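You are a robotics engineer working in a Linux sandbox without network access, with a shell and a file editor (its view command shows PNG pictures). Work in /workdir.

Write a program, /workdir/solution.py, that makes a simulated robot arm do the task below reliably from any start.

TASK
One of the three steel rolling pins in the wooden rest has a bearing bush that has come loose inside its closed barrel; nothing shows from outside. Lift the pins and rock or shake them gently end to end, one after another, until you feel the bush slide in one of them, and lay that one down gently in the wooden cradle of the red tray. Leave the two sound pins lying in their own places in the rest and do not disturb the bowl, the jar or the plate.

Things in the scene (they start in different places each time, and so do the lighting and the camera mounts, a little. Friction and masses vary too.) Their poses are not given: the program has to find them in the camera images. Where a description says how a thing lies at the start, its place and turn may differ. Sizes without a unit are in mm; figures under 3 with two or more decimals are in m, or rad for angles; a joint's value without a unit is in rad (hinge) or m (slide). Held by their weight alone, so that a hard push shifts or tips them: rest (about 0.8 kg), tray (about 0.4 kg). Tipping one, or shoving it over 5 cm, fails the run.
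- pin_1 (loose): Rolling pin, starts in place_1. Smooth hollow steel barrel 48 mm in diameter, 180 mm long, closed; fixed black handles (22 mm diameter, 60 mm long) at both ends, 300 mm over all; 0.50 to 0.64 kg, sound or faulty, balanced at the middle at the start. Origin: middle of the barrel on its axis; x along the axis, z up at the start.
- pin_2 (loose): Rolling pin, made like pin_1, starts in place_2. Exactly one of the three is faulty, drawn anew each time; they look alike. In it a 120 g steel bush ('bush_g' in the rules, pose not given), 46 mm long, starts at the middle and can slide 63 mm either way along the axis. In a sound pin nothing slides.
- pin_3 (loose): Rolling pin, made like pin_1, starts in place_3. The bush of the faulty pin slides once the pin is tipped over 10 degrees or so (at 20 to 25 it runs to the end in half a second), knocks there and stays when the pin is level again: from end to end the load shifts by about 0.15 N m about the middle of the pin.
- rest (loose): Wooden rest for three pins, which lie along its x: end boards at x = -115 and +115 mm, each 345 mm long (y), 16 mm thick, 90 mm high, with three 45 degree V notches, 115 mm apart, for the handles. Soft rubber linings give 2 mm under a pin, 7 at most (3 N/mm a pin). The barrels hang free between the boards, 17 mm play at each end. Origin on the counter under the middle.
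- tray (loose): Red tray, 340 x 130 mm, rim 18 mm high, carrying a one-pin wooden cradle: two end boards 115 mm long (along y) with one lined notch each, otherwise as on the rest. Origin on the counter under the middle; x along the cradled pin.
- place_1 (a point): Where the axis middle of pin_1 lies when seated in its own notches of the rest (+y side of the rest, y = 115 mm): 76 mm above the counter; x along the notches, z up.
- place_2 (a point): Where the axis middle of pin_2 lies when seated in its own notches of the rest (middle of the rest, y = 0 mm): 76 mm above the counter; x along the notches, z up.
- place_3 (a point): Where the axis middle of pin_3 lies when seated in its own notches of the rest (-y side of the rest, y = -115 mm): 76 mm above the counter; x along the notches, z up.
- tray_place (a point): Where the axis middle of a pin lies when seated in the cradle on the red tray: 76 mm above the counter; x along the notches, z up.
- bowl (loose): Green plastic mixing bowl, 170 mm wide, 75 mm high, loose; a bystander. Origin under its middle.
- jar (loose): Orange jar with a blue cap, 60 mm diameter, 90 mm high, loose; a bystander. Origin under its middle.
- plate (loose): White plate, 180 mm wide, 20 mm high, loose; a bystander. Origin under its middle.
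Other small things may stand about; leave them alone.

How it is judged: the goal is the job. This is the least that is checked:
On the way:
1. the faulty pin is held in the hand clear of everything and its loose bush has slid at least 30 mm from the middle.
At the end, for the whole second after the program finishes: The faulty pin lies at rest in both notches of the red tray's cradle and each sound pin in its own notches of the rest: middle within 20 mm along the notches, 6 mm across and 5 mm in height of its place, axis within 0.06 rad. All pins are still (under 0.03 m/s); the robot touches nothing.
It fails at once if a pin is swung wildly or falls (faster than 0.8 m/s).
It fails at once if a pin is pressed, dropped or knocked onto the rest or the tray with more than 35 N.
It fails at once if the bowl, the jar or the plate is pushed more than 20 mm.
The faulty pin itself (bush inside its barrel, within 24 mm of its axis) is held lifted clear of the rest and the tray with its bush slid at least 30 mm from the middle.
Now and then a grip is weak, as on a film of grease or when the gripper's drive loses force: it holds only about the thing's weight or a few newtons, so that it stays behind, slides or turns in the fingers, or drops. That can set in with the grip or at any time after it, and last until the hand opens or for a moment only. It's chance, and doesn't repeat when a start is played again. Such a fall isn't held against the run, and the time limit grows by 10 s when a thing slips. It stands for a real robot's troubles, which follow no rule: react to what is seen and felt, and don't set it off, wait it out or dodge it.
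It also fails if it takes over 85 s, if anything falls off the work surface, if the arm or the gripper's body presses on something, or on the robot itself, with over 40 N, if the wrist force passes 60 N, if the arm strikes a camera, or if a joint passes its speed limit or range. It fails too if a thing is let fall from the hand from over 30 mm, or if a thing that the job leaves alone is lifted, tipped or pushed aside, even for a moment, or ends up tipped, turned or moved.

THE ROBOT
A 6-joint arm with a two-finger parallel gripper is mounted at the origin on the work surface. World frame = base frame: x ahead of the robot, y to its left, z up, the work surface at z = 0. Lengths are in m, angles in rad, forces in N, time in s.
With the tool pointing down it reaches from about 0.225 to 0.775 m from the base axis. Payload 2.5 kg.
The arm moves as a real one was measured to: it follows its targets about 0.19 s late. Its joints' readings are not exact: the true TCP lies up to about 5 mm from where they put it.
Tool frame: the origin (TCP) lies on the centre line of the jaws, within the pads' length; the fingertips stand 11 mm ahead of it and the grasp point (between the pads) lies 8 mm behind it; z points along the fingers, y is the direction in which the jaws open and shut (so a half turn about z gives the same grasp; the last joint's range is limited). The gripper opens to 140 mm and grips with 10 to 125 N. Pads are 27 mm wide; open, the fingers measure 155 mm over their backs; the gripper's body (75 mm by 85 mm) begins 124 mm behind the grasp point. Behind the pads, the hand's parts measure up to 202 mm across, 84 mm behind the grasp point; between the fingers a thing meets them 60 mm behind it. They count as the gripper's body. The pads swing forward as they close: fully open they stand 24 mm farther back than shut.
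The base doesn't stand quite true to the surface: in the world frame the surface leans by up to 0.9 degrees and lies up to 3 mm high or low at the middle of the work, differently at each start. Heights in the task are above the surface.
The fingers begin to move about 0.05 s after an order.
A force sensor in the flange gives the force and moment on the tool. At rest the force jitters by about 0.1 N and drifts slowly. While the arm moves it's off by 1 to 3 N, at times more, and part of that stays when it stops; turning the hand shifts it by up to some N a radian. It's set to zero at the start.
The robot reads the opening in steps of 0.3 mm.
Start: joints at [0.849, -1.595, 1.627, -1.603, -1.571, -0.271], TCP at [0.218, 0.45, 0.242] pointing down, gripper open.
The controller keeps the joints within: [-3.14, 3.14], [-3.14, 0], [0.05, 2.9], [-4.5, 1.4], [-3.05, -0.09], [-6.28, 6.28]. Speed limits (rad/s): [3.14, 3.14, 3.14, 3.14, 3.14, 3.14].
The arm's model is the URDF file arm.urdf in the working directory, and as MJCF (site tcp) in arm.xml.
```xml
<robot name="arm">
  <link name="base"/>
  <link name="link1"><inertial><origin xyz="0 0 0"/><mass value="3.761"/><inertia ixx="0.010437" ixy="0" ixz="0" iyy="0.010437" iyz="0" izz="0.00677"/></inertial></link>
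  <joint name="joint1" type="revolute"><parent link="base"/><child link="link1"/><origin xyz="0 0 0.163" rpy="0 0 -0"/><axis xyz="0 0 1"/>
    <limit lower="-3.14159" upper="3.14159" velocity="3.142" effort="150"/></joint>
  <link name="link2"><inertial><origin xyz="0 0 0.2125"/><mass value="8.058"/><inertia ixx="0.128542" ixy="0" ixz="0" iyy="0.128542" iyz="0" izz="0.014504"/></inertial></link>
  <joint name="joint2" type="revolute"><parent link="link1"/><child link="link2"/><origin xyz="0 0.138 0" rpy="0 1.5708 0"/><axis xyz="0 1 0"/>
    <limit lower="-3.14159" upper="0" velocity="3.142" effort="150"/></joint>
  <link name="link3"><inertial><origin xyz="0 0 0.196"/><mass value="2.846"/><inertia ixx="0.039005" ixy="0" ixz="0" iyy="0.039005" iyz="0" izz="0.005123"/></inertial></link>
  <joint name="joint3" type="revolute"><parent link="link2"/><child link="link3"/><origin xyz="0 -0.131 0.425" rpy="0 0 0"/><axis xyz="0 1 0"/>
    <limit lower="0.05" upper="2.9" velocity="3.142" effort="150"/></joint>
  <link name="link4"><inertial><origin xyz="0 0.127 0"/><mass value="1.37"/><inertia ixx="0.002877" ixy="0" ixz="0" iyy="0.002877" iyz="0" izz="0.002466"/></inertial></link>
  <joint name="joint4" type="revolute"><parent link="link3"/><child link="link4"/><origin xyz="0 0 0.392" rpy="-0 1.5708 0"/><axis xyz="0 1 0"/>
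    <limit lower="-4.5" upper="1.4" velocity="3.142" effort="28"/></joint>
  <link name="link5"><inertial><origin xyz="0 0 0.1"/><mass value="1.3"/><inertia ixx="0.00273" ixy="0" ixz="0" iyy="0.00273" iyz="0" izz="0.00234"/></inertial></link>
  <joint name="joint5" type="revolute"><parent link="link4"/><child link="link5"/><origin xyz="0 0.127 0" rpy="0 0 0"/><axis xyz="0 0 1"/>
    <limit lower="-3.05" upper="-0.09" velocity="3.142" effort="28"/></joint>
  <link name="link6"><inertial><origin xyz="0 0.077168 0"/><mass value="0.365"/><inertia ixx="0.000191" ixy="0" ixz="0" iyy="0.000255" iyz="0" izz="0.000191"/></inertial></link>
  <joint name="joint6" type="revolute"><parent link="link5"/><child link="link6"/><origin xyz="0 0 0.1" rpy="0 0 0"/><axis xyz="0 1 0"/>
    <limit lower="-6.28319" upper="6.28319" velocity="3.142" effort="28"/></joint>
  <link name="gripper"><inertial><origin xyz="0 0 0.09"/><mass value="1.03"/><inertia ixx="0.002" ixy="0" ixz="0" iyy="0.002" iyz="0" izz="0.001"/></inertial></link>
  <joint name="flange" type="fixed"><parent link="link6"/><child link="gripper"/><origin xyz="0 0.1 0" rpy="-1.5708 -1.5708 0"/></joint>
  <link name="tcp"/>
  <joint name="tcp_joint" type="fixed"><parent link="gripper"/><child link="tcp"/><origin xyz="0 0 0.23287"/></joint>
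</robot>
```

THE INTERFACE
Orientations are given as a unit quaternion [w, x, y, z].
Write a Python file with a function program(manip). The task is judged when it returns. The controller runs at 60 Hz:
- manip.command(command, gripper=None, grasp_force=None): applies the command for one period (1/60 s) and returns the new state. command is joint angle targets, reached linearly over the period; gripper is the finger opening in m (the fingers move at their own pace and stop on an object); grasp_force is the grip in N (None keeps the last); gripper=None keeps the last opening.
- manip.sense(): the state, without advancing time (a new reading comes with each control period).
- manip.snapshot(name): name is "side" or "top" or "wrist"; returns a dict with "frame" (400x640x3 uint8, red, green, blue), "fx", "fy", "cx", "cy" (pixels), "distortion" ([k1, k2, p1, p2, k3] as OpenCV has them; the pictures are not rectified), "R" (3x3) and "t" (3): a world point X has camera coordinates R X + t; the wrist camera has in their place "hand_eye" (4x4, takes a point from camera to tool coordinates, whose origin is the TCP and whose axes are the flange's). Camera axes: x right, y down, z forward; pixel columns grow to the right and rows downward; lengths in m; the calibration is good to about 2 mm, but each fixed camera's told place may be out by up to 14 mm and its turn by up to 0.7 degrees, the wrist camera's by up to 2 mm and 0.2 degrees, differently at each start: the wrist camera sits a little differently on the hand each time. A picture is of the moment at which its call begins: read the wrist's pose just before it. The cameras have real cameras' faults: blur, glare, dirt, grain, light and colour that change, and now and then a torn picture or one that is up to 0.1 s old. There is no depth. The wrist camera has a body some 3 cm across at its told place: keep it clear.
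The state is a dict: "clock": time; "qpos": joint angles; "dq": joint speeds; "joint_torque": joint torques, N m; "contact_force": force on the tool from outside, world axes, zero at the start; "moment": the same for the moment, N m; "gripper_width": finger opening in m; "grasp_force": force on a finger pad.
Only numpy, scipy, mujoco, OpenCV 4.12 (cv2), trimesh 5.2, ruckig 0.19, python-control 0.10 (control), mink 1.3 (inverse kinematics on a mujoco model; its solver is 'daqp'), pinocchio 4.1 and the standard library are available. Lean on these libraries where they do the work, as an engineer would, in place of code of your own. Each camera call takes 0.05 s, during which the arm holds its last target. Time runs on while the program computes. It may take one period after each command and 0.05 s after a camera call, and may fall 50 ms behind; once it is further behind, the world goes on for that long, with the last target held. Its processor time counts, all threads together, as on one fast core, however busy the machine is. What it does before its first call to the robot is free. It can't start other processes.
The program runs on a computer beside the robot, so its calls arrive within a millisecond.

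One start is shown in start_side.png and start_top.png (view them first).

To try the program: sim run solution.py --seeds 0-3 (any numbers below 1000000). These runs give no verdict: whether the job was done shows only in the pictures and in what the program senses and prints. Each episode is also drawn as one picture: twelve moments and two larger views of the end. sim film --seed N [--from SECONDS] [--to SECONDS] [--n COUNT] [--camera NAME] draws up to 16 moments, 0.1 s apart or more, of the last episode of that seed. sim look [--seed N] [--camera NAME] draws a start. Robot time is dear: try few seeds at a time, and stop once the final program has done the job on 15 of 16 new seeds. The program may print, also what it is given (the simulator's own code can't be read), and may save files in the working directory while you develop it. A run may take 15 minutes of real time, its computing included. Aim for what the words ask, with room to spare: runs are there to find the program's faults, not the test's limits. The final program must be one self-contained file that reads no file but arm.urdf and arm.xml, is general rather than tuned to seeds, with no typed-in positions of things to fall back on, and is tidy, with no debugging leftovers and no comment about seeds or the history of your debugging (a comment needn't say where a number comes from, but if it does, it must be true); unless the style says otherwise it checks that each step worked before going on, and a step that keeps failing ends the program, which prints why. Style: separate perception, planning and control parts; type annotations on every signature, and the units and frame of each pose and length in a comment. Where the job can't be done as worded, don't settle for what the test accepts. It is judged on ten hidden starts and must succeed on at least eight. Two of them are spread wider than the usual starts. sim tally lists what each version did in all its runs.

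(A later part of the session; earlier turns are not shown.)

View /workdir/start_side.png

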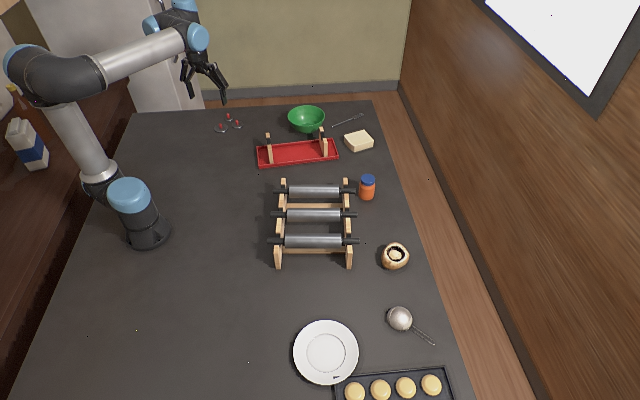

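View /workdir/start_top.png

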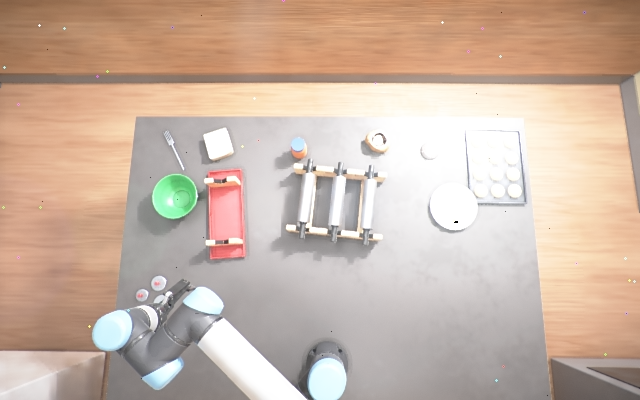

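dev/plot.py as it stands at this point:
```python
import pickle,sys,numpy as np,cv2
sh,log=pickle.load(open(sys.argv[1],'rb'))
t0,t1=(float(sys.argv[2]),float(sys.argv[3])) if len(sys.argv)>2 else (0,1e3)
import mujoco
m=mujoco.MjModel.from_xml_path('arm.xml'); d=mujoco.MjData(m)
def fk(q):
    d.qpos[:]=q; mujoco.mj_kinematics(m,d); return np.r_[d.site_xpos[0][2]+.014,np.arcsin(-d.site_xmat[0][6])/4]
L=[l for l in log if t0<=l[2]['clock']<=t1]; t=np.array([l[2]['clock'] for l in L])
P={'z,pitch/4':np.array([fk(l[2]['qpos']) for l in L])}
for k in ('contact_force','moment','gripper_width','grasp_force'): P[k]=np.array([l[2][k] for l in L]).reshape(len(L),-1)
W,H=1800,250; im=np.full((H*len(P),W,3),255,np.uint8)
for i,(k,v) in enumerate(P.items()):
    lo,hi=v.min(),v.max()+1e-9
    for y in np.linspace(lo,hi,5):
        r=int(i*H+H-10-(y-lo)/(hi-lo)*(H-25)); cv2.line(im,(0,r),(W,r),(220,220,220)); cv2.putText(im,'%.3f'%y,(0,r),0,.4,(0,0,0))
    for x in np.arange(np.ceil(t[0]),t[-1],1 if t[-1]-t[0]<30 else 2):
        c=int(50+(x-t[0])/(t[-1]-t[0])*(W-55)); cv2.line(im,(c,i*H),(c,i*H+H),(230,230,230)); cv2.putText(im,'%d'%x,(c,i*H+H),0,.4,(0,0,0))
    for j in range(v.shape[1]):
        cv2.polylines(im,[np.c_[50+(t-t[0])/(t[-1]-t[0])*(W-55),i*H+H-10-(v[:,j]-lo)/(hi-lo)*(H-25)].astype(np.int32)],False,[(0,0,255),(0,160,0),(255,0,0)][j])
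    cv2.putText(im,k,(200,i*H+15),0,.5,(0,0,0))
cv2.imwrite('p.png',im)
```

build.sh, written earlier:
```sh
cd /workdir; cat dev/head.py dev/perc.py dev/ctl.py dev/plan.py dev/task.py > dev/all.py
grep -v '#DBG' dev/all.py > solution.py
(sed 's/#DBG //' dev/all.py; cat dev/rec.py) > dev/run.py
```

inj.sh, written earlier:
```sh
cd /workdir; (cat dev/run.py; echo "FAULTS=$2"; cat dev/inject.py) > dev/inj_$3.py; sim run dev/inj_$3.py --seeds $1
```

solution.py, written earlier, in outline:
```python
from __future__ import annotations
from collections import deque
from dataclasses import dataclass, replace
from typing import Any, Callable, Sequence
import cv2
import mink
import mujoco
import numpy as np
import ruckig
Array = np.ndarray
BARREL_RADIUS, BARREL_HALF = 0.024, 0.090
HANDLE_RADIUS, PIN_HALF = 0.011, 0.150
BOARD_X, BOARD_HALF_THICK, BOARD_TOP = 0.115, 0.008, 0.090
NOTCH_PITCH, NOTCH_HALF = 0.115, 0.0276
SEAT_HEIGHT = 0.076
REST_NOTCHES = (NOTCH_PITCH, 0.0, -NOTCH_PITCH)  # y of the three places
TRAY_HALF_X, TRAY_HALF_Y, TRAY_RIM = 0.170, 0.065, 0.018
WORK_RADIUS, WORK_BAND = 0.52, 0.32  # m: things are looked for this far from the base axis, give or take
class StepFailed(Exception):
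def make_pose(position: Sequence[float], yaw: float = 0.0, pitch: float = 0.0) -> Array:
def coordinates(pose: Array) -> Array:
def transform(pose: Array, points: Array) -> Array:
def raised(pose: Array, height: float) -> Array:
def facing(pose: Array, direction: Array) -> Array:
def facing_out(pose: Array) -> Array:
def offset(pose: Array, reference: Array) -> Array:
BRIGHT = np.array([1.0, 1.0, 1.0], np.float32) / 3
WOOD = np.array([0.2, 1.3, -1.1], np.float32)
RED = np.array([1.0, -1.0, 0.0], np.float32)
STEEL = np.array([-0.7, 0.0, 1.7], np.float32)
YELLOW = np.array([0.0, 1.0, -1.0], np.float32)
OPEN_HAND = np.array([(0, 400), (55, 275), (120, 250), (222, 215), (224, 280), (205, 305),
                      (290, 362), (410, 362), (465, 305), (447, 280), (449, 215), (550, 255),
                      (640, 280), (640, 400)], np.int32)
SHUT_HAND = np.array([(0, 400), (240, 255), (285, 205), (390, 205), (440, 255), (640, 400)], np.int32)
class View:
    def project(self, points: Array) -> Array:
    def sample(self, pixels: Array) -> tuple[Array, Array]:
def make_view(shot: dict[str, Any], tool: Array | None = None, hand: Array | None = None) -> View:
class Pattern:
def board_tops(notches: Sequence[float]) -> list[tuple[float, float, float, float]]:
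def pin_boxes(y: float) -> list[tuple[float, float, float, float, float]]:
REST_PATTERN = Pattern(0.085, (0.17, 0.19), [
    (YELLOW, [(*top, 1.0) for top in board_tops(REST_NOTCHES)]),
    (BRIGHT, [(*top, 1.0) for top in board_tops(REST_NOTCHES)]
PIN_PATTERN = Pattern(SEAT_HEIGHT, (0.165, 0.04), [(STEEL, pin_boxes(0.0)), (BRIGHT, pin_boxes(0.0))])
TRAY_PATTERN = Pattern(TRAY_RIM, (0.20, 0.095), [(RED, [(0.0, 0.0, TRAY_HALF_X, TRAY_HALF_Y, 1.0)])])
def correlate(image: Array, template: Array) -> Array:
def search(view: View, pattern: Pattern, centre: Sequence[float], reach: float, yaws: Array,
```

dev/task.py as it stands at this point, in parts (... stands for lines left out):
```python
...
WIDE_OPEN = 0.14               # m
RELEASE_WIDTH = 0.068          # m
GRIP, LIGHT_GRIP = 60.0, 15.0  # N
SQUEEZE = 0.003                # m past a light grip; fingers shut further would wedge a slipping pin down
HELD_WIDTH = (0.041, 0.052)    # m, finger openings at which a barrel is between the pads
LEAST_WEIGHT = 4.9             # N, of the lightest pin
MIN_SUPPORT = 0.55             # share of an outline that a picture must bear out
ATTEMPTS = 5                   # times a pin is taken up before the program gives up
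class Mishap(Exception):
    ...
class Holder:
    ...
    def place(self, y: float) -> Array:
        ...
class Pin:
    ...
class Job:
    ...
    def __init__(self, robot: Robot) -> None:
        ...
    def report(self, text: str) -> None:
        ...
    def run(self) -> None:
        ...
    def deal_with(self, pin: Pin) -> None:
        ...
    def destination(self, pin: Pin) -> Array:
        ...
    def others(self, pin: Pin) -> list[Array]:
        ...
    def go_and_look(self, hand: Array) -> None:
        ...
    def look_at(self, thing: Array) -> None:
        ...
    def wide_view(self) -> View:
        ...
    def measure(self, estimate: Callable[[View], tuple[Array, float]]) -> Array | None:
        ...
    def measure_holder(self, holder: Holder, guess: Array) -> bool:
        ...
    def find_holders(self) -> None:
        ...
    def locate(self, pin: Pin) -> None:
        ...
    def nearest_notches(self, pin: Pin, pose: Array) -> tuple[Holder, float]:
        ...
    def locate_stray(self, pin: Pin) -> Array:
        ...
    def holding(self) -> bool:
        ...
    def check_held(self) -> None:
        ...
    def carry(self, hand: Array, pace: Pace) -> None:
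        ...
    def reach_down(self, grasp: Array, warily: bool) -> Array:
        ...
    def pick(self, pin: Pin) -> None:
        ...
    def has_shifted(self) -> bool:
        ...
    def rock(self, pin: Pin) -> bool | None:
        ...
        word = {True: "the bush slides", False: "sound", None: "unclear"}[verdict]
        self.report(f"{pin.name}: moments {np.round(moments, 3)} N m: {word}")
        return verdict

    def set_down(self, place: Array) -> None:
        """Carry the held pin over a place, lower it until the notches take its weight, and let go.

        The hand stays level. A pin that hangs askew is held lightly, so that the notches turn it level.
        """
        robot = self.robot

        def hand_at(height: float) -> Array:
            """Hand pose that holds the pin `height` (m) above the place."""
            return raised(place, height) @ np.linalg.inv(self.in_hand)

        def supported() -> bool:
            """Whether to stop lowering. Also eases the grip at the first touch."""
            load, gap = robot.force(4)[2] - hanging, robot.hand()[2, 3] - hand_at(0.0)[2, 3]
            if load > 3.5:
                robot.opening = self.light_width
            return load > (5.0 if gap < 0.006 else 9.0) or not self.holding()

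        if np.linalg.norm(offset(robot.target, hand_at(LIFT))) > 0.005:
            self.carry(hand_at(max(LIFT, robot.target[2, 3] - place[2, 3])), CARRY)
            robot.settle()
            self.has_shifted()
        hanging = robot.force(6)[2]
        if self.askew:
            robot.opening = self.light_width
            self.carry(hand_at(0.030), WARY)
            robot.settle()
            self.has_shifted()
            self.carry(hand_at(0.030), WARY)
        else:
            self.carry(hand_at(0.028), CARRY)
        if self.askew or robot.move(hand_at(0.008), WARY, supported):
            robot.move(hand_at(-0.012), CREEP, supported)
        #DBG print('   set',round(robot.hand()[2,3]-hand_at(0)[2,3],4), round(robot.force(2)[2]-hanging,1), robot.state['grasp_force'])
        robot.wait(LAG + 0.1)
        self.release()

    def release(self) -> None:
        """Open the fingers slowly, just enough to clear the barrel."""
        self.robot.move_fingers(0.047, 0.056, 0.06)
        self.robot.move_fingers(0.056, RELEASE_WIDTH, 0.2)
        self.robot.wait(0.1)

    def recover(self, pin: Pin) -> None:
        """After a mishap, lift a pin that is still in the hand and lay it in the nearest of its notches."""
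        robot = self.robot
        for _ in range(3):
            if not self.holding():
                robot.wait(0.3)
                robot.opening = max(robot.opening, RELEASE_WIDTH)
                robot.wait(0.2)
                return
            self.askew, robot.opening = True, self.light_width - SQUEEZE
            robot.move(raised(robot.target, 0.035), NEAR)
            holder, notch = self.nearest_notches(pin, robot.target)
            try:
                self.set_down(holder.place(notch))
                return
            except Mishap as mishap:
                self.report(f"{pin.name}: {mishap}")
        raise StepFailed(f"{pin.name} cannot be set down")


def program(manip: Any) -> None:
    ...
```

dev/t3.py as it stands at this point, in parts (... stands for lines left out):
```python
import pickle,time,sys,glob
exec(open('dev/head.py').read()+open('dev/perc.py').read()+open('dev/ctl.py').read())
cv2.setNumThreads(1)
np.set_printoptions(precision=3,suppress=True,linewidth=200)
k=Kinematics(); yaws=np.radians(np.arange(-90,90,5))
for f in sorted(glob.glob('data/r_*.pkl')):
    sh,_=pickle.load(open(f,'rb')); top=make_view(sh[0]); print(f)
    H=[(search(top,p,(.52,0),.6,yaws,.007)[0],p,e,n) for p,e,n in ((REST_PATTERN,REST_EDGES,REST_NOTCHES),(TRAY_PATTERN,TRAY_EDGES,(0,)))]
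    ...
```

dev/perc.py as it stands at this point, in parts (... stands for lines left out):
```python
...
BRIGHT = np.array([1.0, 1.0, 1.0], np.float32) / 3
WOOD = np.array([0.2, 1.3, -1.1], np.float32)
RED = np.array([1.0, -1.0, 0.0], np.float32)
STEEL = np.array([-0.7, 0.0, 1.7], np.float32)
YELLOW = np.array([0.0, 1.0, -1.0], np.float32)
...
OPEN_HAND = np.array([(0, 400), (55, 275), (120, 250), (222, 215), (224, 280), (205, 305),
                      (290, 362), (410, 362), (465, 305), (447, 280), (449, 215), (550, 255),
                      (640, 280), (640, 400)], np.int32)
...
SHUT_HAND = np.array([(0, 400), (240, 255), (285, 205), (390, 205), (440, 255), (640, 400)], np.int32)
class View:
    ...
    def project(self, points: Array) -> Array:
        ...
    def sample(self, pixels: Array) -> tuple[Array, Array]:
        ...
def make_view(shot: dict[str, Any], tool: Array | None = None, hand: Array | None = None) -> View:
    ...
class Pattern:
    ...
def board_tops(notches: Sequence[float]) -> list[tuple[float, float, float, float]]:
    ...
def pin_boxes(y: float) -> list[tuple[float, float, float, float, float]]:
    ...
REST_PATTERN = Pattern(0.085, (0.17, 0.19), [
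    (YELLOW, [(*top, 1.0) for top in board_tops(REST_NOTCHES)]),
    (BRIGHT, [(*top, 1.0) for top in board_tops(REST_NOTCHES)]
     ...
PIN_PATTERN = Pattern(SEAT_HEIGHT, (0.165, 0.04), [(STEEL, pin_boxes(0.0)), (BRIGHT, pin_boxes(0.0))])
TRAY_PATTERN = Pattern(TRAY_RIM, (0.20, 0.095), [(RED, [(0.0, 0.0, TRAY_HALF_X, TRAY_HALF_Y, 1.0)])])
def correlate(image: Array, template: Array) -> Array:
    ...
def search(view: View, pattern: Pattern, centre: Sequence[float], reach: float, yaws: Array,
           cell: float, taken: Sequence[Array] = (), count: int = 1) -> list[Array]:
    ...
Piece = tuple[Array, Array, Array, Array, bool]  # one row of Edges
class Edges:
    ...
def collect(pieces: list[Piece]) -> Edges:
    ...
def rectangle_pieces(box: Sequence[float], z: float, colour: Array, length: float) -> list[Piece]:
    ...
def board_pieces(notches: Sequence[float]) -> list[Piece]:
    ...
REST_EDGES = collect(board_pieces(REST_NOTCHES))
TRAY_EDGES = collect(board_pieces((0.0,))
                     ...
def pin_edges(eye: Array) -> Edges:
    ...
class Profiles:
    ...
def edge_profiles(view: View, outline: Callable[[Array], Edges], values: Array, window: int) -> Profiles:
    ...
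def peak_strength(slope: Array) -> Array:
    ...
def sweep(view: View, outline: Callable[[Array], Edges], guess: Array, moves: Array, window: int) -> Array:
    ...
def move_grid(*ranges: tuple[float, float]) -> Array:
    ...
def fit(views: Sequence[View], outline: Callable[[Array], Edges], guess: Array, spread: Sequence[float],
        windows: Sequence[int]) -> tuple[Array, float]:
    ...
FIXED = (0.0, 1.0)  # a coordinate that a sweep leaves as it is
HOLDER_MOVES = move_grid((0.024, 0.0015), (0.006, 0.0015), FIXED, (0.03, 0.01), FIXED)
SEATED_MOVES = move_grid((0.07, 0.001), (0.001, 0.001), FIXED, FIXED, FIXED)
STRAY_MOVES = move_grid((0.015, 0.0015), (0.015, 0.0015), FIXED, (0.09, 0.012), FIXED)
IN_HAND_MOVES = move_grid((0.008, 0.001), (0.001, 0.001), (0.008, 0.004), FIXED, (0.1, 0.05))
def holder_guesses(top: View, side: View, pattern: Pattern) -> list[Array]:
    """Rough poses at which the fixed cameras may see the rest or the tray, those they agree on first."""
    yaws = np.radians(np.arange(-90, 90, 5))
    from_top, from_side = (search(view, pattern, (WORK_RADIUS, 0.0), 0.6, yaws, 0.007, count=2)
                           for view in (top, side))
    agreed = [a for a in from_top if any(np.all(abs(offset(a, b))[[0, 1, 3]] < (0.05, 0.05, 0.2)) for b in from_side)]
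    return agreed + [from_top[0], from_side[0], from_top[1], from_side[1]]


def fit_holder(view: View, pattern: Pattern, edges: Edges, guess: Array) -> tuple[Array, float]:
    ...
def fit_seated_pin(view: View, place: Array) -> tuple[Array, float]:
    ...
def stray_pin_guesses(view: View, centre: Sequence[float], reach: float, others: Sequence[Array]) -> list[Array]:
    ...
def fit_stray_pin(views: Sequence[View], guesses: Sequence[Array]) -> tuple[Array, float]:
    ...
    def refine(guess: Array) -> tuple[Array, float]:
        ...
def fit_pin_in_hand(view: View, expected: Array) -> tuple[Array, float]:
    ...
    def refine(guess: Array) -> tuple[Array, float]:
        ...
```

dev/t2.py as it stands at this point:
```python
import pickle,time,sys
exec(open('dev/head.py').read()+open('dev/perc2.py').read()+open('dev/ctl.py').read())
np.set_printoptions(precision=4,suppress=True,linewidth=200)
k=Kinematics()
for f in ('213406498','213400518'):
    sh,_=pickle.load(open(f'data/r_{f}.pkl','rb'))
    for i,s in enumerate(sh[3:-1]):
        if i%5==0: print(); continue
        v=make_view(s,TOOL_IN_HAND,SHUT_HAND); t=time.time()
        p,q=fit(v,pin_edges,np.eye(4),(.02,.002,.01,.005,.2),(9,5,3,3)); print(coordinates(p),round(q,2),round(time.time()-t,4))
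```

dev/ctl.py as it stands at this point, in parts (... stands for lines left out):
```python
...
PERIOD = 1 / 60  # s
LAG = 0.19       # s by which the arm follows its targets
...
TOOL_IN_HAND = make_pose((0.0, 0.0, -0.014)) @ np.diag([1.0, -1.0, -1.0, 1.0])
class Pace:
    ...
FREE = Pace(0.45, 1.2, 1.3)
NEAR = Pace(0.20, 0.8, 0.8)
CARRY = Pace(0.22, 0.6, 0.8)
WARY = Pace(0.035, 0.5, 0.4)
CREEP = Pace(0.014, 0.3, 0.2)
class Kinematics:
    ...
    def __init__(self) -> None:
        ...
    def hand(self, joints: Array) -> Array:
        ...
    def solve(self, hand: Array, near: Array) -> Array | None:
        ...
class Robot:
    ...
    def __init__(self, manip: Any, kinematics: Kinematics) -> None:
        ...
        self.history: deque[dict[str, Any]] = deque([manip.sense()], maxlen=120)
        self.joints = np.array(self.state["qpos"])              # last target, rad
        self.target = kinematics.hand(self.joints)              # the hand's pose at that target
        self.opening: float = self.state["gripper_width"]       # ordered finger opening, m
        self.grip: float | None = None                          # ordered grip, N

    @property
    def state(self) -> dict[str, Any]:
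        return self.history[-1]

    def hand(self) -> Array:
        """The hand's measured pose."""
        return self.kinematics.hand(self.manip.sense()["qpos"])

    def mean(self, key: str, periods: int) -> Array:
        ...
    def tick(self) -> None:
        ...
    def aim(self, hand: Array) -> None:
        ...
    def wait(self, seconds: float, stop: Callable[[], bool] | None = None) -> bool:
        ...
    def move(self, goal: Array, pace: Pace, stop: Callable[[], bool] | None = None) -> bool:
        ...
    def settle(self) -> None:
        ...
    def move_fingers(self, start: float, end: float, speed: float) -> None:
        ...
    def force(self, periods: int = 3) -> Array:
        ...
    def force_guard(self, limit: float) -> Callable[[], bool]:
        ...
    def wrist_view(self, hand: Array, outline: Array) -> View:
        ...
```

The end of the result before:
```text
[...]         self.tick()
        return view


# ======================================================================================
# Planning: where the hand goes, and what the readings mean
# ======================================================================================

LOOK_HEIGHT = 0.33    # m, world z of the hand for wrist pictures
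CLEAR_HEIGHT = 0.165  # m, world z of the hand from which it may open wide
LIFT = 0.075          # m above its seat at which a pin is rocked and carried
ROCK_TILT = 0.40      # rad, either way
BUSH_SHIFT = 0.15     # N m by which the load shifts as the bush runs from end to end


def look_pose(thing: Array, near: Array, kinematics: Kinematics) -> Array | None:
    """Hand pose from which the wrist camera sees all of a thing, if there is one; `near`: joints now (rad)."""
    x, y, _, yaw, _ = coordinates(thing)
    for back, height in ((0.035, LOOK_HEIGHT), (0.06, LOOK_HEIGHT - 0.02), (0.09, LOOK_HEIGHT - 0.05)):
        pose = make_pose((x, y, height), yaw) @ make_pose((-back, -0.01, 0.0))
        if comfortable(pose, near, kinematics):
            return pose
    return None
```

```bash
cd /workdir; python - <<'E'
s=open('dev/task.py').read()
a=s.index("        def supported"); b=s.index("    def release")
s=s[:a]+'''        def gap() -> float:
            """Height (m) of the pin above the place."""
            return robot.hand()[2, 3] - hand_at(0.0)[2, 3]

        def supported() -> bool:
            """Whether to stop lowering. Also eases the grip at the first touch."""
            load = robot.force(4)[2] - hanging
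            if load > 3.5:
                robot.opening = self.light_width
            return load > (5.0 if gap() < 0.006 else 9.0) or not self.holding()

        if np.linalg.norm(offset(robot.target, hand_at(LIFT))) > 0.005:
            self.carry(hand_at(max(LIFT, robot.target[2, 3] - place[2, 3])), CARRY)
            robot.settle()
            self.has_shifted()
        hanging = robot.force(6)[2]
        if self.askew:
            robot.move(hand_at(0.030), WARY, supported)
            robot.settle()
            self.has_shifted()
            self.carry(hand_at(max(gap(), 0.030)), WARY)
        else:
            self.carry(hand_at(0.028), CARRY)
        if self.askew or robot.move(hand_at(0.008), WARY, supported):
            robot.move(hand_at(-0.012), CREEP, supported)
        #DBG print('   set',round(gap(),4), round(robot.force(2)[2]-hanging,1), robot.state['grasp_force'])
        robot.wait(LAG + 0.1)
        if gap() > 0.025:
            self.check_held()
            raise Mishap("it met something well above the notches")
        self.release()

'''+s[b:]
s=s.replace("The hand stays level. A pin that hangs askew is held lightly, so that the notches turn it level.","The hand stays level. The grip is eased once the pin touches, so that the notches can turn it level.")
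s=s.replace('''        robot.wait(0.3)
                robot.opening''','''        robot.wait(0.3)
                robot.opening''')
open('dev/task.py','w').write(s)
s=open('dev/perc.py').read()
s=s.replace('''    agreed = [a for a in from_top if any(np.all''','''    agreed = [a for a in from_top
              if any(np.all''')
open('dev/perc.py','w').write(s)
s=open('dev/ctl.py').read()
s=s.replace('''    def state(self) -> dict[str, Any]:
''','''    def state(self) -> dict[str, Any]:
        """The latest readings."""
''')
open('dev/ctl.py','w').write(s)
E
sh dev/build.sh; sh dev/inj.sh 3 "[(9.5,12.2,.0478)]" a | grep -v meas; python dev/plot.py $(ls -t data/r_* | head -1) 9 22
```

View /workdir/p.png

```text
seed 3: ran (42.53 s, 0.75 s of it while the program computed)
  peaks (forces smoothed over 0.04 s; joint_speed as a share of its limit): {'wrist_N': 7.91, 'joint_speed': 0.33}
  printed:
      2.0 s  tray at x, y, z, yaw = [ 0.536  0.23   0.001 -0.144]
      4.1 s  rest at x, y, z, yaw = [ 0.572 -0.156 -0.003  0.024]
       weight 6.9 0.04758
       inhand [ 0.0195 -0.0002 -0.0093  0.0006  0.6519] 0.73
       inhand [ 0.0195 -0.0002 -0.0093  0.0004  0.6522] 0.73
     13.0 s  the pin has shifted in the fingers: x 0.020 m, z -0.009 m, pitch 0.65 rad
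       set 0.0063 10.3 10.457059547770768
       weight 6.4 0.04758
     31.5 s  pin 1: moments [ 0.055  0.049 -0.107] N m: the bush slides
       set -0.0018 5.5 62.3579450044781
     41.2 s  done: pin 1 lies in the cradle and the other two in their own places
    data/r_215403807.pkl
seed 3 drawn, picture: /workdir/pics/film_38_3.png
1 run
```

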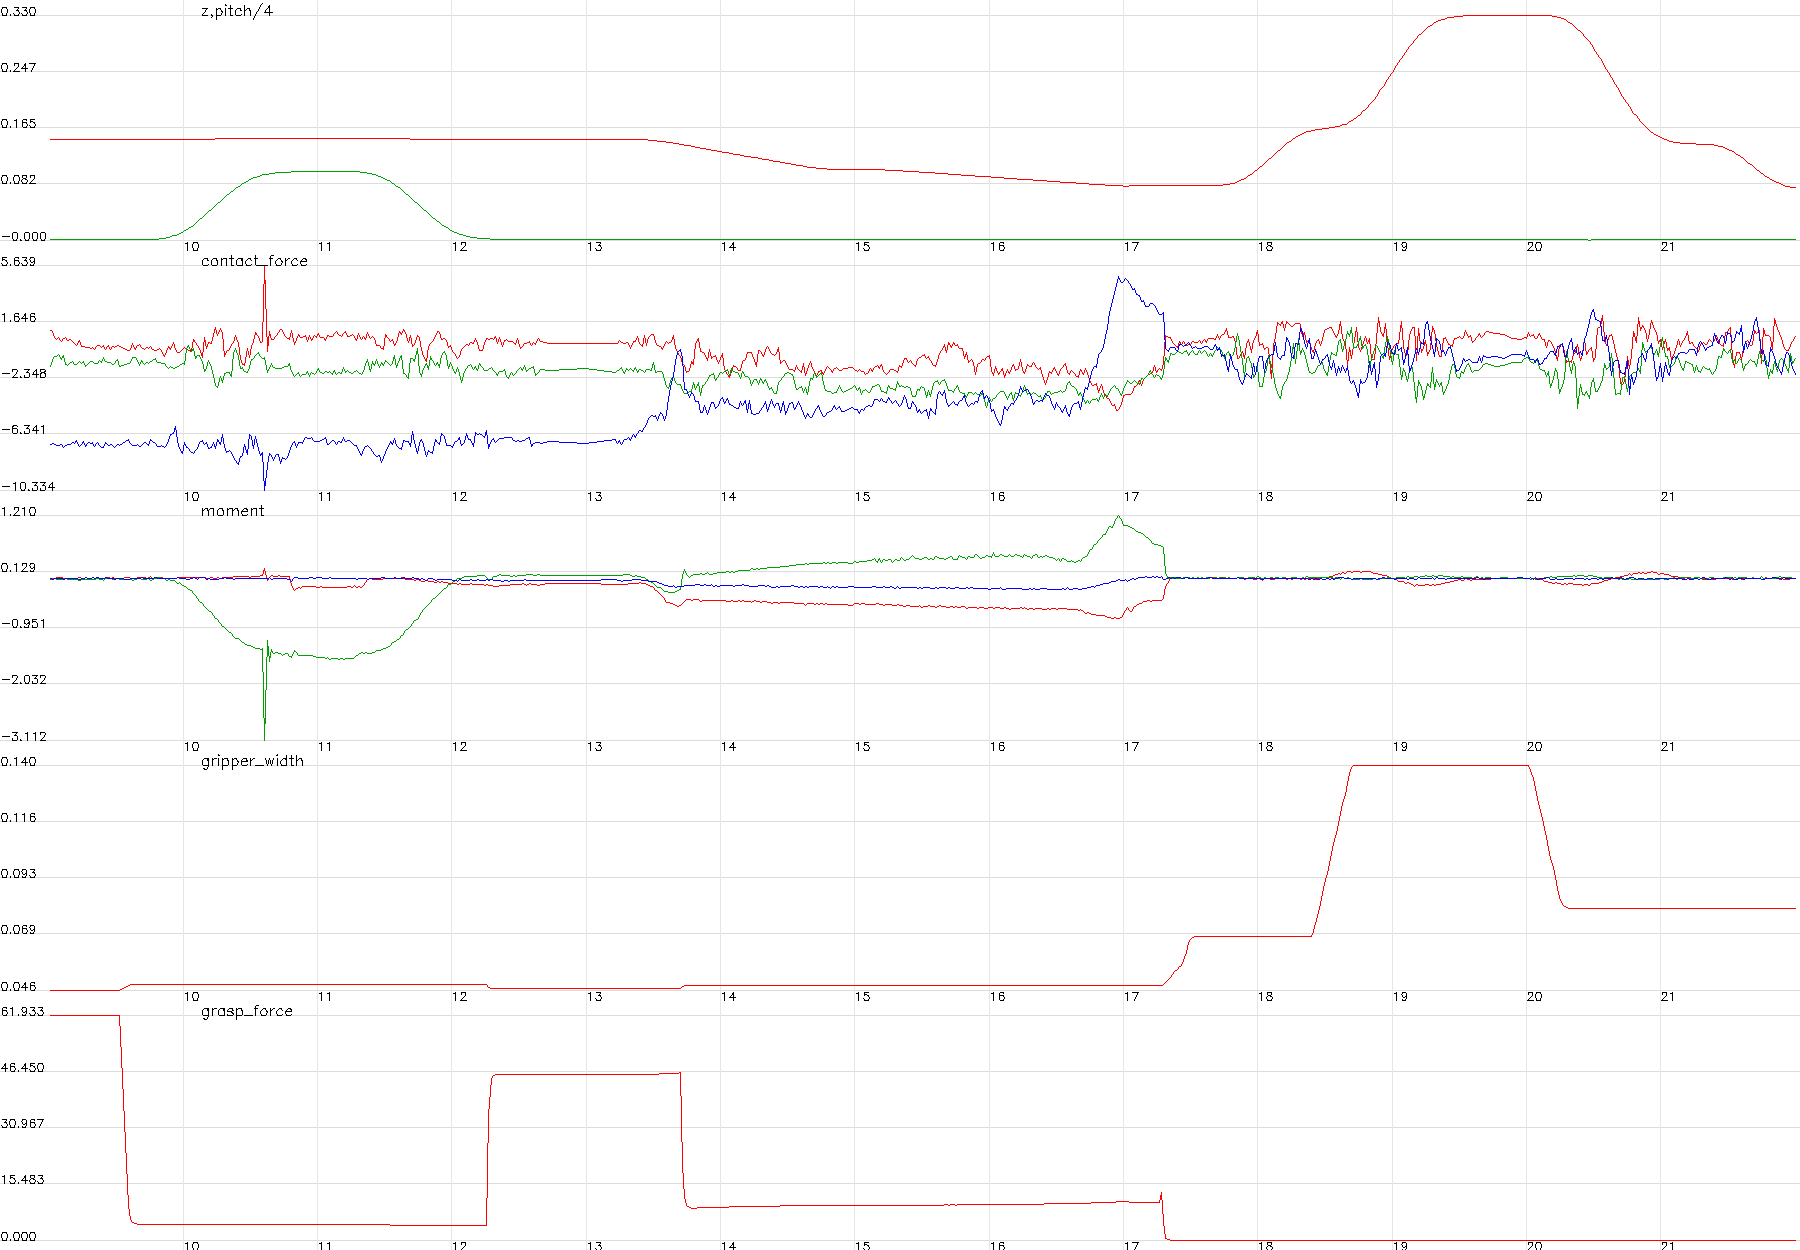

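```bash
cd /workdir; sim run solution.py --seeds 200-203; sim run solution.py --seeds 204-207
```

```text
seed 200: ran (26.57 s, 0.3 s of it while the program computed)
  peaks (forces smoothed over 0.04 s; joint_speed as a share of its limit): {'wrist_N': 7.17, 'joint_speed': 0.38}
  printed:
      2.1 s  tray at x, y, z, yaw = [ 0.614  0.333  0.004 -0.056]
      4.2 s  rest at x, y, z, yaw = [ 0.65  -0.035  0.001 -0.135]
     15.9 s  pin 1: moments [-0.039  0.04  -0.104] N m: the bush slides
     25.3 s  done: pin 1 lies in the cradle and the other two in their own places
seed 201: ran (43.88 s, 0.29 s of it while the program computed)
  peaks (forces smoothed over 0.04 s; joint_speed as a share of its limit): {'wrist_N': 7.65, 'joint_speed': 0.34}
  printed:
      2.0 s  tray at x, y, z, yaw = [0.562 0.223 0.002 0.007]
      4.0 s  rest at x, y, z, yaw = [ 0.615 -0.151 -0.004  0.025]
     15.8 s  pin 1: moments [0.025 0.036 0.02 ] N m: sound
     32.5 s  pin 2: moments [-0.003  0.095 -0.052] N m: the bush slides
     42.6 s  done: pin 2 lies in the cradle and the other two in their own places
seed 202: ran (61.5 s, 0.55 s of it while the program computed)
  peaks (forces smoothed over 0.04 s; joint_speed as a share of its limit): {'wrist_N': 6.8, 'joint_speed': 0.3}
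  printed:
      2.1 s  tray at x, y, z, yaw = [0.506 0.18  0.002 0.128]
      4.1 s  rest at x, y, z, yaw = [ 0.545 -0.194 -0.003  0.067]
     15.8 s  pin 1: moments [0.012 0.009 0.01 ] N m: sound
     32.9 s  pin 2: moments [0.004 0.013 0.001] N m: sound
     49.7 s  pin 3: moments [ 0.02   0.081 -0.053] N m: the bush slides
     60.2 s  done: pin 3 lies in the cradle and the other two in their own places
seed 203: ran (26.83 s, 0.3 s of it while the program computed)
  peaks (forces smoothed over 0.04 s; joint_speed as a share of its limit): {'wrist_N': 7.95, 'joint_speed': 0.36}
  printed:
      2.0 s  tray at x, y, z, yaw = [ 0.528  0.304  0.001 -0.033]
      4.1 s  rest at x, y, z, yaw = [ 0.595 -0.107  0.001 -0.115]
     15.8 s  pin 1: moments [-0.058  0.044 -0.113] N m: the bush slides
     25.5 s  done: pin 1 lies in the cradle and the other two in their own places
seed 200 drawn, picture: /workdir/pics/film_42_200.png
seed 201 drawn, picture: /workdir/pics/film_42_201.png
seed 202 drawn, picture: /workdir/pics/film_42_202.png
seed 203 drawn, picture: /workdir/pics/film_42_203.png
4 run
seed 204: ran (43.24 s, 0.28 s of it while the program computed)
  peaks (forces smoothed over 0.04 s; joint_speed as a share of its limit): {'wrist_N': 7.84, 'joint_speed': 0.36}
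  printed:
      2.1 s  tray at x, y, z, yaw = [ 0.515  0.265  0.005 -0.097]
      4.0 s  rest at x, y, z, yaw = [ 0.59  -0.07   0.001 -0.117]
     15.8 s  pin 1: moments [-0.025 -0.011 -0.023] N m: sound
     32.6 s  pin 2: moments [-0.025  0.097 -0.046] N m: the bush slides
     41.9 s  done: pin 2 lies in the cradle and the other two in their own places
seed 205: ran (60.95 s, 0.3 s of it while the program computed)
  peaks (forces smoothed over 0.04 s; joint_speed as a share of its limit): {'wrist_N': 7.54, 'joint_speed': 0.39}
  printed:
      2.2 s  tray at x, y, z, yaw = [ 0.383  0.322  0.004 -0.172]
      4.2 s  rest at x, y, z, yaw = [ 0.451 -0.043  0.    -0.135]
     15.9 s  pin 1: moments [ 0.012 -0.022  0.009] N m: sound
     32.5 s  pin 2: moments [-0.013  0.011 -0.012] N m: sound
     49.3 s  pin 3: moments [ 0.012  0.088 -0.07 ] N m: the bush slides
     59.6 s  done: pin 3 lies in the cradle and the other two in their own places
seed 206: ran (60.92 s, 0.3 s of it while the program computed)
  peaks (forces smoothed over 0.04 s; joint_speed as a share of its limit): {'wrist_N': 7.78, 'joint_speed': 0.33}
  printed:
      2.1 s  tray at x, y, z, yaw = [ 0.528  0.173 -0.001  0.138]
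      4.0 s  rest at x, y, z, yaw = [ 0.555 -0.182 -0.003 -0.077]
     15.8 s  pin 1: moments [-0.035 -0.057 -0.053] N m: sound
     32.5 s  pin 2: moments [-0.043 -0.026 -0.059] N m: sound
     49.2 s  pin 3: moments [-0.039 -0.021 -0.141] N m: the bush slides
     59.6 s  done: pin 3 lies in the cradle and the other two in their own places
seed 207: ran (61.4 s, 0.47 s of it while the program computed)
  peaks (forces smoothed over 0.04 s; joint_speed as a share of its limit): {'wrist_N': 7.53, 'joint_speed': 0.39}
  printed:
      2.1 s  tray at x, y, z, yaw = [ 0.454  0.358  0.008 -0.095]
      4.1 s  rest at x, y, z, yaw = [ 0.447 -0.014  0.005  0.019]
     15.9 s  pin 1: moments [0.033 0.033 0.015] N m: sound
     32.6 s  pin 2: moments [0.012 0.029 0.031] N m: sound
     49.3 s  pin 3: moments [ 0.031  0.089 -0.056] N m: the bush slides
     60.1 s  done: pin 3 lies in the cradle and the other two in their own places
seed 204 drawn, picture: /workdir/pics/film_46_204.png
seed 205 drawn, picture: /workdir/pics/film_46_205.png
seed 206 drawn, picture: /workdir/pics/film_46_206.png
seed 207 drawn, picture: /workdir/pics/film_46_207.png
4 run
```

```bash
cd /workdir; sim run solution.py --seeds 208-211; sim run solution.py --seeds 212-215
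```

```text
seed 208: ran (67.98 s, 0.29 s of it while the program computed)
  peaks (forces smoothed over 0.04 s; joint_speed as a share of its limit): {'wrist_N': 6.72, 'joint_speed': 0.36}
  printed:
      2.0 s  tray at x, y, z, yaw = [0.582 0.321 0.006 0.168]
      4.0 s  rest at x, y, z, yaw = [ 0.612 -0.063  0.002  0.008]
     15.8 s  pin 1: moments [-0.01  -0.005  0.003] N m: sound
     25.6 s  pin 2: it slipped out of the fingers
     39.5 s  pin 2: moments [ 0.003 -0.021 -0.011] N m: sound
     56.4 s  pin 3: moments [-0.011  0.074 -0.079] N m: the bush slides
     66.7 s  done: pin 3 lies in the cradle and the other two in their own places
seed 209: ran (43.97 s, 0.28 s of it while the program computed)
  peaks (forces smoothed over 0.04 s; joint_speed as a share of its limit): {'wrist_N': 6.81, 'joint_speed': 0.37}
  printed:
      2.0 s  tray at x, y, z, yaw = [0.577 0.329 0.005 0.076]
      4.0 s  rest at x, y, z, yaw = [ 0.623 -0.058  0.003 -0.204]
     15.8 s  pin 1: moments [0.031 0.029 0.043] N m: sound
     32.6 s  pin 2: moments [ 0.034  0.116 -0.054] N m: the bush slides
     42.7 s  done: pin 2 lies in the cradle and the other two in their own places
seed 210: ran (26.51 s, 0.28 s of it while the program computed)
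  peaks (forces smoothed over 0.04 s; joint_speed as a share of its limit): {'wrist_N': 7.0, 'joint_speed': 0.35}
  printed:
      2.0 s  tray at x, y, z, yaw = [ 0.5    0.329  0.    -0.022]
      4.0 s  rest at x, y, z, yaw = [ 0.587 -0.039 -0.     0.04 ]
     15.8 s  pin 1: moments [-0.005  0.071 -0.079] N m: the bush slides
     25.2 s  done: pin 1 lies in the cradle and the other two in their own places
seed 211: ran (27.07 s, 0.29 s of it while the program computed)
  peaks (forces smoothed over 0.04 s; joint_speed as a share of its limit): {'wrist_N': 7.22, 'joint_speed': 0.35}
  printed:
      2.0 s  tray at x, y, z, yaw = [0.458 0.385 0.005 0.016]
      4.2 s  rest at x, y, z, yaw = [ 0.501 -0.031 -0.001  0.045]
     15.9 s  pin 1: moments [ 0.     0.064 -0.093] N m: the bush slides
     25.8 s  done: pin 1 lies in the cradle and the other two in their own places
seed 208 drawn, picture: /workdir/pics/film_50_208.png
seed 209 drawn, picture: /workdir/pics/film_50_209.png
seed 210 drawn, picture: /workdir/pics/film_50_210.png
seed 211 drawn, picture: /workdir/pics/film_50_211.png
4 run
seed 212: ran (43.88 s, 0.3 s of it while the program computed)
  peaks (forces smoothed over 0.04 s; joint_speed as a share of its limit): {'wrist_N': 6.28, 'joint_speed': 0.33}
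  printed:
      2.0 s  tray at x, y, z, yaw = [0.521 0.273 0.004 0.047]
      4.0 s  rest at x, y, z, yaw = [ 0.585 -0.089  0.004  0.106]
     15.7 s  pin 1: moments [-0.03  -0.008 -0.015] N m: sound
     32.5 s  pin 2: moments [-0.007  0.063 -0.081] N m: the bush slides
     42.6 s  done: pin 2 lies in the cradle and the other two in their own places
seed 213: ran (44.38 s, 0.28 s of it while the program computed)
  peaks (forces smoothed over 0.04 s; joint_speed as a share of its limit): {'wrist_N': 8.36, 'joint_speed': 0.38}
  printed:
      2.1 s  tray at x, y, z, yaw = [ 0.459  0.346  0.004 -0.175]
      4.3 s  rest at x, y, z, yaw = [ 0.51  -0.04   0.001 -0.053]
     16.0 s  pin 1: moments [-0.046 -0.038 -0.036] N m: sound
     32.9 s  pin 2: moments [-0.046  0.032 -0.117] N m: the bush slides
     43.1 s  done: pin 2 lies in the cradle and the other two in their own places
seed 214: ran (26.73 s, 0.3 s of it while the program computed)
  peaks (forces smoothed over 0.04 s; joint_speed as a share of its limit): {'wrist_N': 8.19, 'joint_speed': 0.46}
  printed:
      2.2 s  tray at x, y, z, yaw = [ 0.462  0.283 -0.001 -0.199]
      4.3 s  rest at x, y, z, yaw = [ 0.472 -0.122 -0.002  0.151]
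     16.0 s  pin 1: moments [-0.095 -0.027 -0.16 ] N m: the bush slides
     25.4 s  done: pin 1 lies in the cradle and the other two in their own places
seed 215: ran (26.46 s, 0.31 s of it while the program computed)
  peaks (forces smoothed over 0.04 s; joint_speed as a share of its limit): {'wrist_N': 6.49, 'joint_speed': 0.37}
  printed:
      2.0 s  tray at x, y, z, yaw = [0.472 0.276 0.002 0.025]
      4.1 s  rest at x, y, z, yaw = [ 0.532 -0.097  0.001  0.134]
     15.6 s  pin 1: moments [-0.019  0.065 -0.076] N m: the bush slides
     25.2 s  done: pin 1 lies in the cradle and the other two in their own places
seed 212 drawn, picture: /workdir/pics/film_54_212.png
seed 213 drawn, picture: /workdir/pics/film_54_213.png
seed 214 drawn, picture: /workdir/pics/film_54_214.png
seed 215 drawn, picture: /workdir/pics/film_54_215.png
4 run
```

```bash
cd /workdir; python -c "
import cv2,glob,numpy as np
I=[cv2.imread(glob.glob(f'pics/film_*_{s}.png')[0])[675:] for s in range(200,216)]
I=[np.hstack([cv2.resize(i[:300,:600],(400,200)),cv2.resize(i[90:330,690:1110],(350,200))]) for i in I]
cv2.imwrite('m.png',np.vstack([np.hstack(I[i:i+2]) for i in range(0,16,2)]))"; sim tally solution.py | tail -15; sim film --seed 208 --from 23.5 --to 27 --n 12; python - <<'E'
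import ast
t=ast.parse(open('/workdir/solution.py').read())
print([n.name for n in ast.walk(t) if isinstance(n,ast.FunctionDef) and (n.returns is None or any(a.annotation is None and a.arg!='self' for a in n.args.args))])
E
grep -n -i "seed\|debug\|DBG" solution.py; wc -l solution.py
```

View /workdir/m.png

```text
versions 1-10: 24 runs
version 11, dev/inj_b.py: 1 runs, on seeds 4; peak wrist force 7 N, highest fall 3 mm, largest shift of a thing to be left alone 3 mm
version 12, dev/run.py: 4 runs, on seeds 10-13; peak wrist force 8 N, highest fall 3 mm, largest shift of a thing to be left alone 4 mm
version 13, dev/inj_b.py: 1 runs, on seeds 10; peak wrist force 65 N, highest fall 71 mm, largest shift of a thing to be left alone 1 mm
version 14, dev/inj_c.py: 1 runs, on seeds 5; peak wrist force 8 N, highest fall 3 mm, largest shift of a thing to be left alone 0 mm
version 15, dev/run.py: 1 runs, on seeds 11; peak wrist force 7 N, highest fall 4 mm, largest shift of a thing to be left alone 2 mm
version 16, dev/inj_a.py: 1 runs, on seeds 12; peak wrist force 9 N, highest fall 37 mm, largest shift of a thing to be left alone 0 mm
version 17, dev/inj_c.py: 1 runs, on seeds 8; peak wrist force 8 N, highest fall 30 mm, largest shift of a thing to be left alone 0 mm
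version 18, dev/inj_a.py: 1 runs, on seeds 7; peak wrist force 10 N, highest fall 46 mm, largest shift of a thing to be left alone 1 mm
version 19, dev/inj_b.py: 1 runs, on seeds 10; peak wrist force 11 N, highest fall 91 mm, largest shift of a thing to be left alone 1 mm
version 20, dev/inj_b.py: 1 runs, on seeds 10; peak wrist force 18 N, highest fall 71 mm, largest shift of a thing to be left alone 1 mm
version 21, dev/inj_a.py: 1 runs, on seeds 3; peak wrist force 8 N, highest fall 3 mm, largest shift of a thing to be left alone 0 mm
version 22, solution.py as it stands: 16 runs, on seeds 200-215; peak wrist force 8 N, highest fall 4 mm, largest shift of a thing to be left alone 5 mm
picture: /workdir/pics/part_1_208.png
[]
1052 solution.py
```

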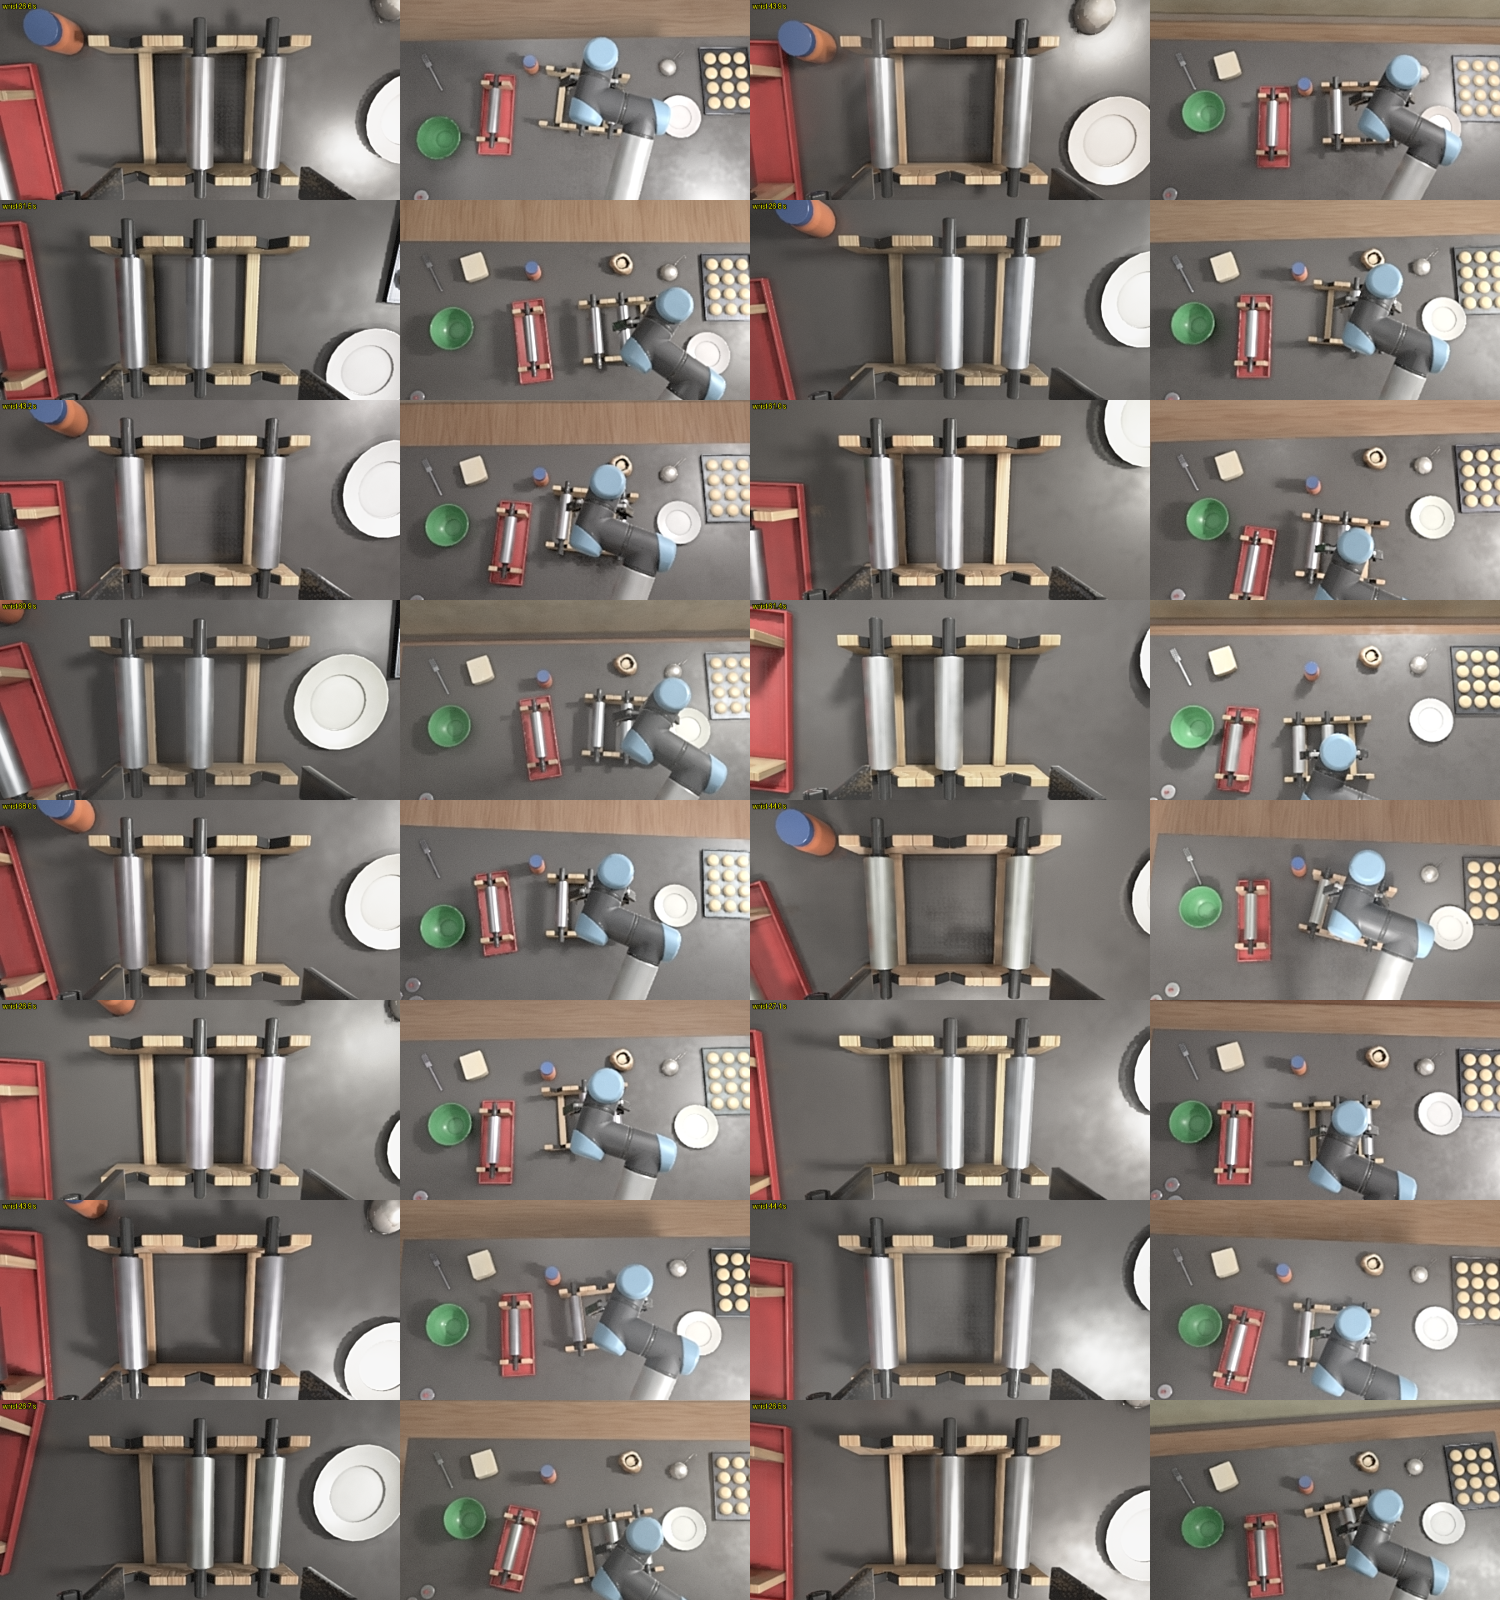

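```bash
cd /workdir; cat > dev/t7.py <<'E'
import sys,glob,pickle; sys.path.insert(0,'.')
from solution import *
np.set_printoptions(precision=1,suppress=True); k=Kinematics()
for f in sys.argv[1:]:
    sh,log=pickle.load(open(f,'rb')); print(f); V=[make_view(s) for s in sh[:2]]
    for n,p,e in (('rest',REST_PATTERN,REST_EDGES),('tray',TRAY_PATTERN,TRAY_EDGES)):
        g=search(V[0],p,(.52,0),.6,np.radians(np.arange(-90,90,5)),.007)[0]; first=None; last=-9
        for s in sh:
            h=k.hand(s['state']['qpos']); t=s['state']['clock']
            if s['name']!='wrist' or h[2,3]<.25 or np.linalg.norm(h[:2,3]-g[:2,3])>.08 or t-last<2: continue
            last=t; P,_=fit_holder(make_view(s,h@TOOL_IN_HAND,OPEN_HAND),p,e,g); first=P if first is None else first
            print('  ',n,round(t),1000*offset(P,first)[[0,1,3]])
    gf=np.array([l[2]['grasp_force'] for l in log]); F=np.array([l[2]['contact_force'] for l in log])
    for i in np.where((gf[1:]>40)&(gf[:-1]<=40))[0]: print('   grip',round(log[i][2]['clock']),F[i+3:i+9].mean(0)-F[i-45:i-35].mean(0))
E
python dev/t7.py data/r_214879004.pkl data/r_214880584.pkl data/r_214725921.pkl data/r_215112472.pkl
```

View /workdir/pics/part_1_208.png

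```text
data/r_214879004.pkl
   rest 4 [0. 0. 0.]
   rest 20 [-0.3  0.   0.3]
   rest 37 [-0.2  0.2  0.4]
   rest 58 [0.  0.4 1.3]
   tray 2 [ 0.  0. -0.]
   tray 56 [-0.2 -0.   0.7]
   grip 7 [-1.4 -4.7  1.4]
   grip 23 [-1.5 -5.8  1.2]
   grip 40 [-0.7 -4.9  0.6]
data/r_214880584.pkl
   rest 4 [ 0.  0. -0.]
   rest 20 [-0.1 -0.  -0.6]
   rest 37 [-0.1 -0.  -0.4]
   rest 59 [ 0.  -0.   0.1]
   tray 2 [0. 0. 0.]
   tray 57 [-0.1 -0.4 -0.2]
   grip 7 [0.4 3.5 1.1]
   grip 24 [-1.   4.2  1.5]
   grip 40 [-0.2  2.9  1.5]
data/r_214725921.pkl
   rest 4 [ 0.  0. -0.]
   rest 21 [-0.2  0.  -0.2]
   rest 37 [-0.1  0.1 -0.4]
   rest 59 [-0.  0. -0.]
   tray 2 [ 0.  0. -0.]
   tray 57 [ 0.3 -0.2  1. ]
   grip 7 [-0.6 -0.2  1.7]
   grip 24 [-1.  -1.   1.1]
   grip 40 [-0.4 -1.5  1.5]
data/r_215112472.pkl
   rest 4 [0. 0. 0.]
   rest 21 [-0.2 -0.4  0.3]
   rest 42 [-0.1 -0.7  0.4]
   tray 2 [-0.  0.  0.]
   tray 40 [ 0.2 -0.2  1.7]
   grip 7 [0.8 5.  1.8]
   grip 24 [0.5 5.3 1.8]
```

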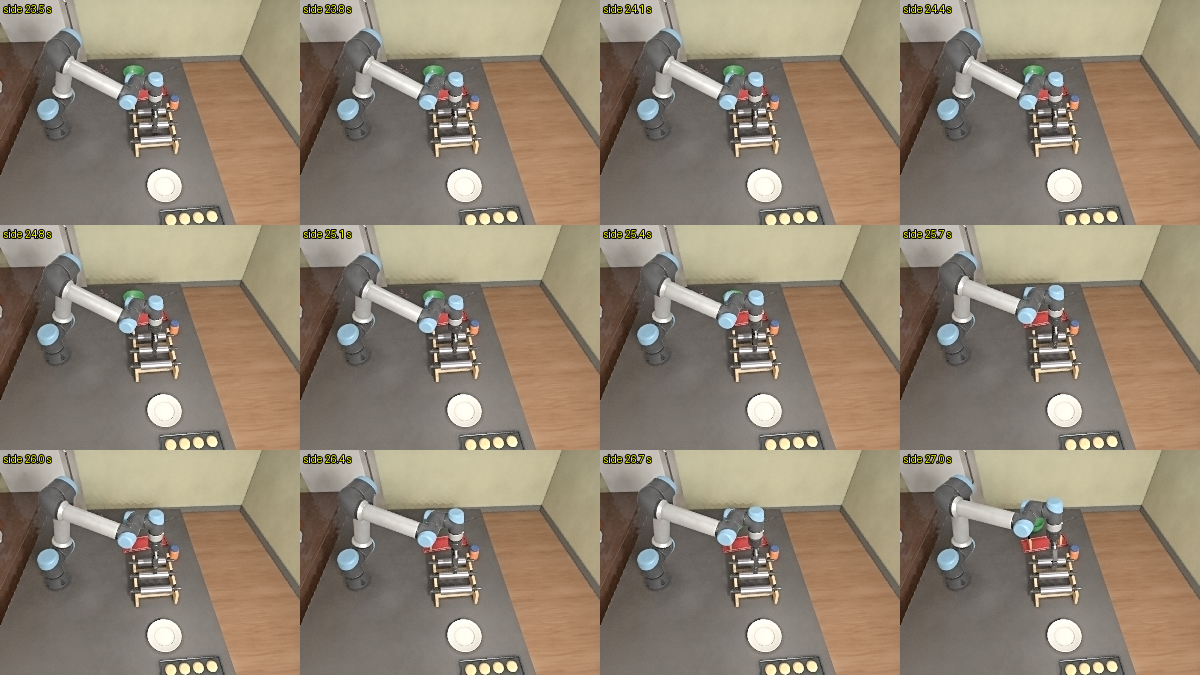

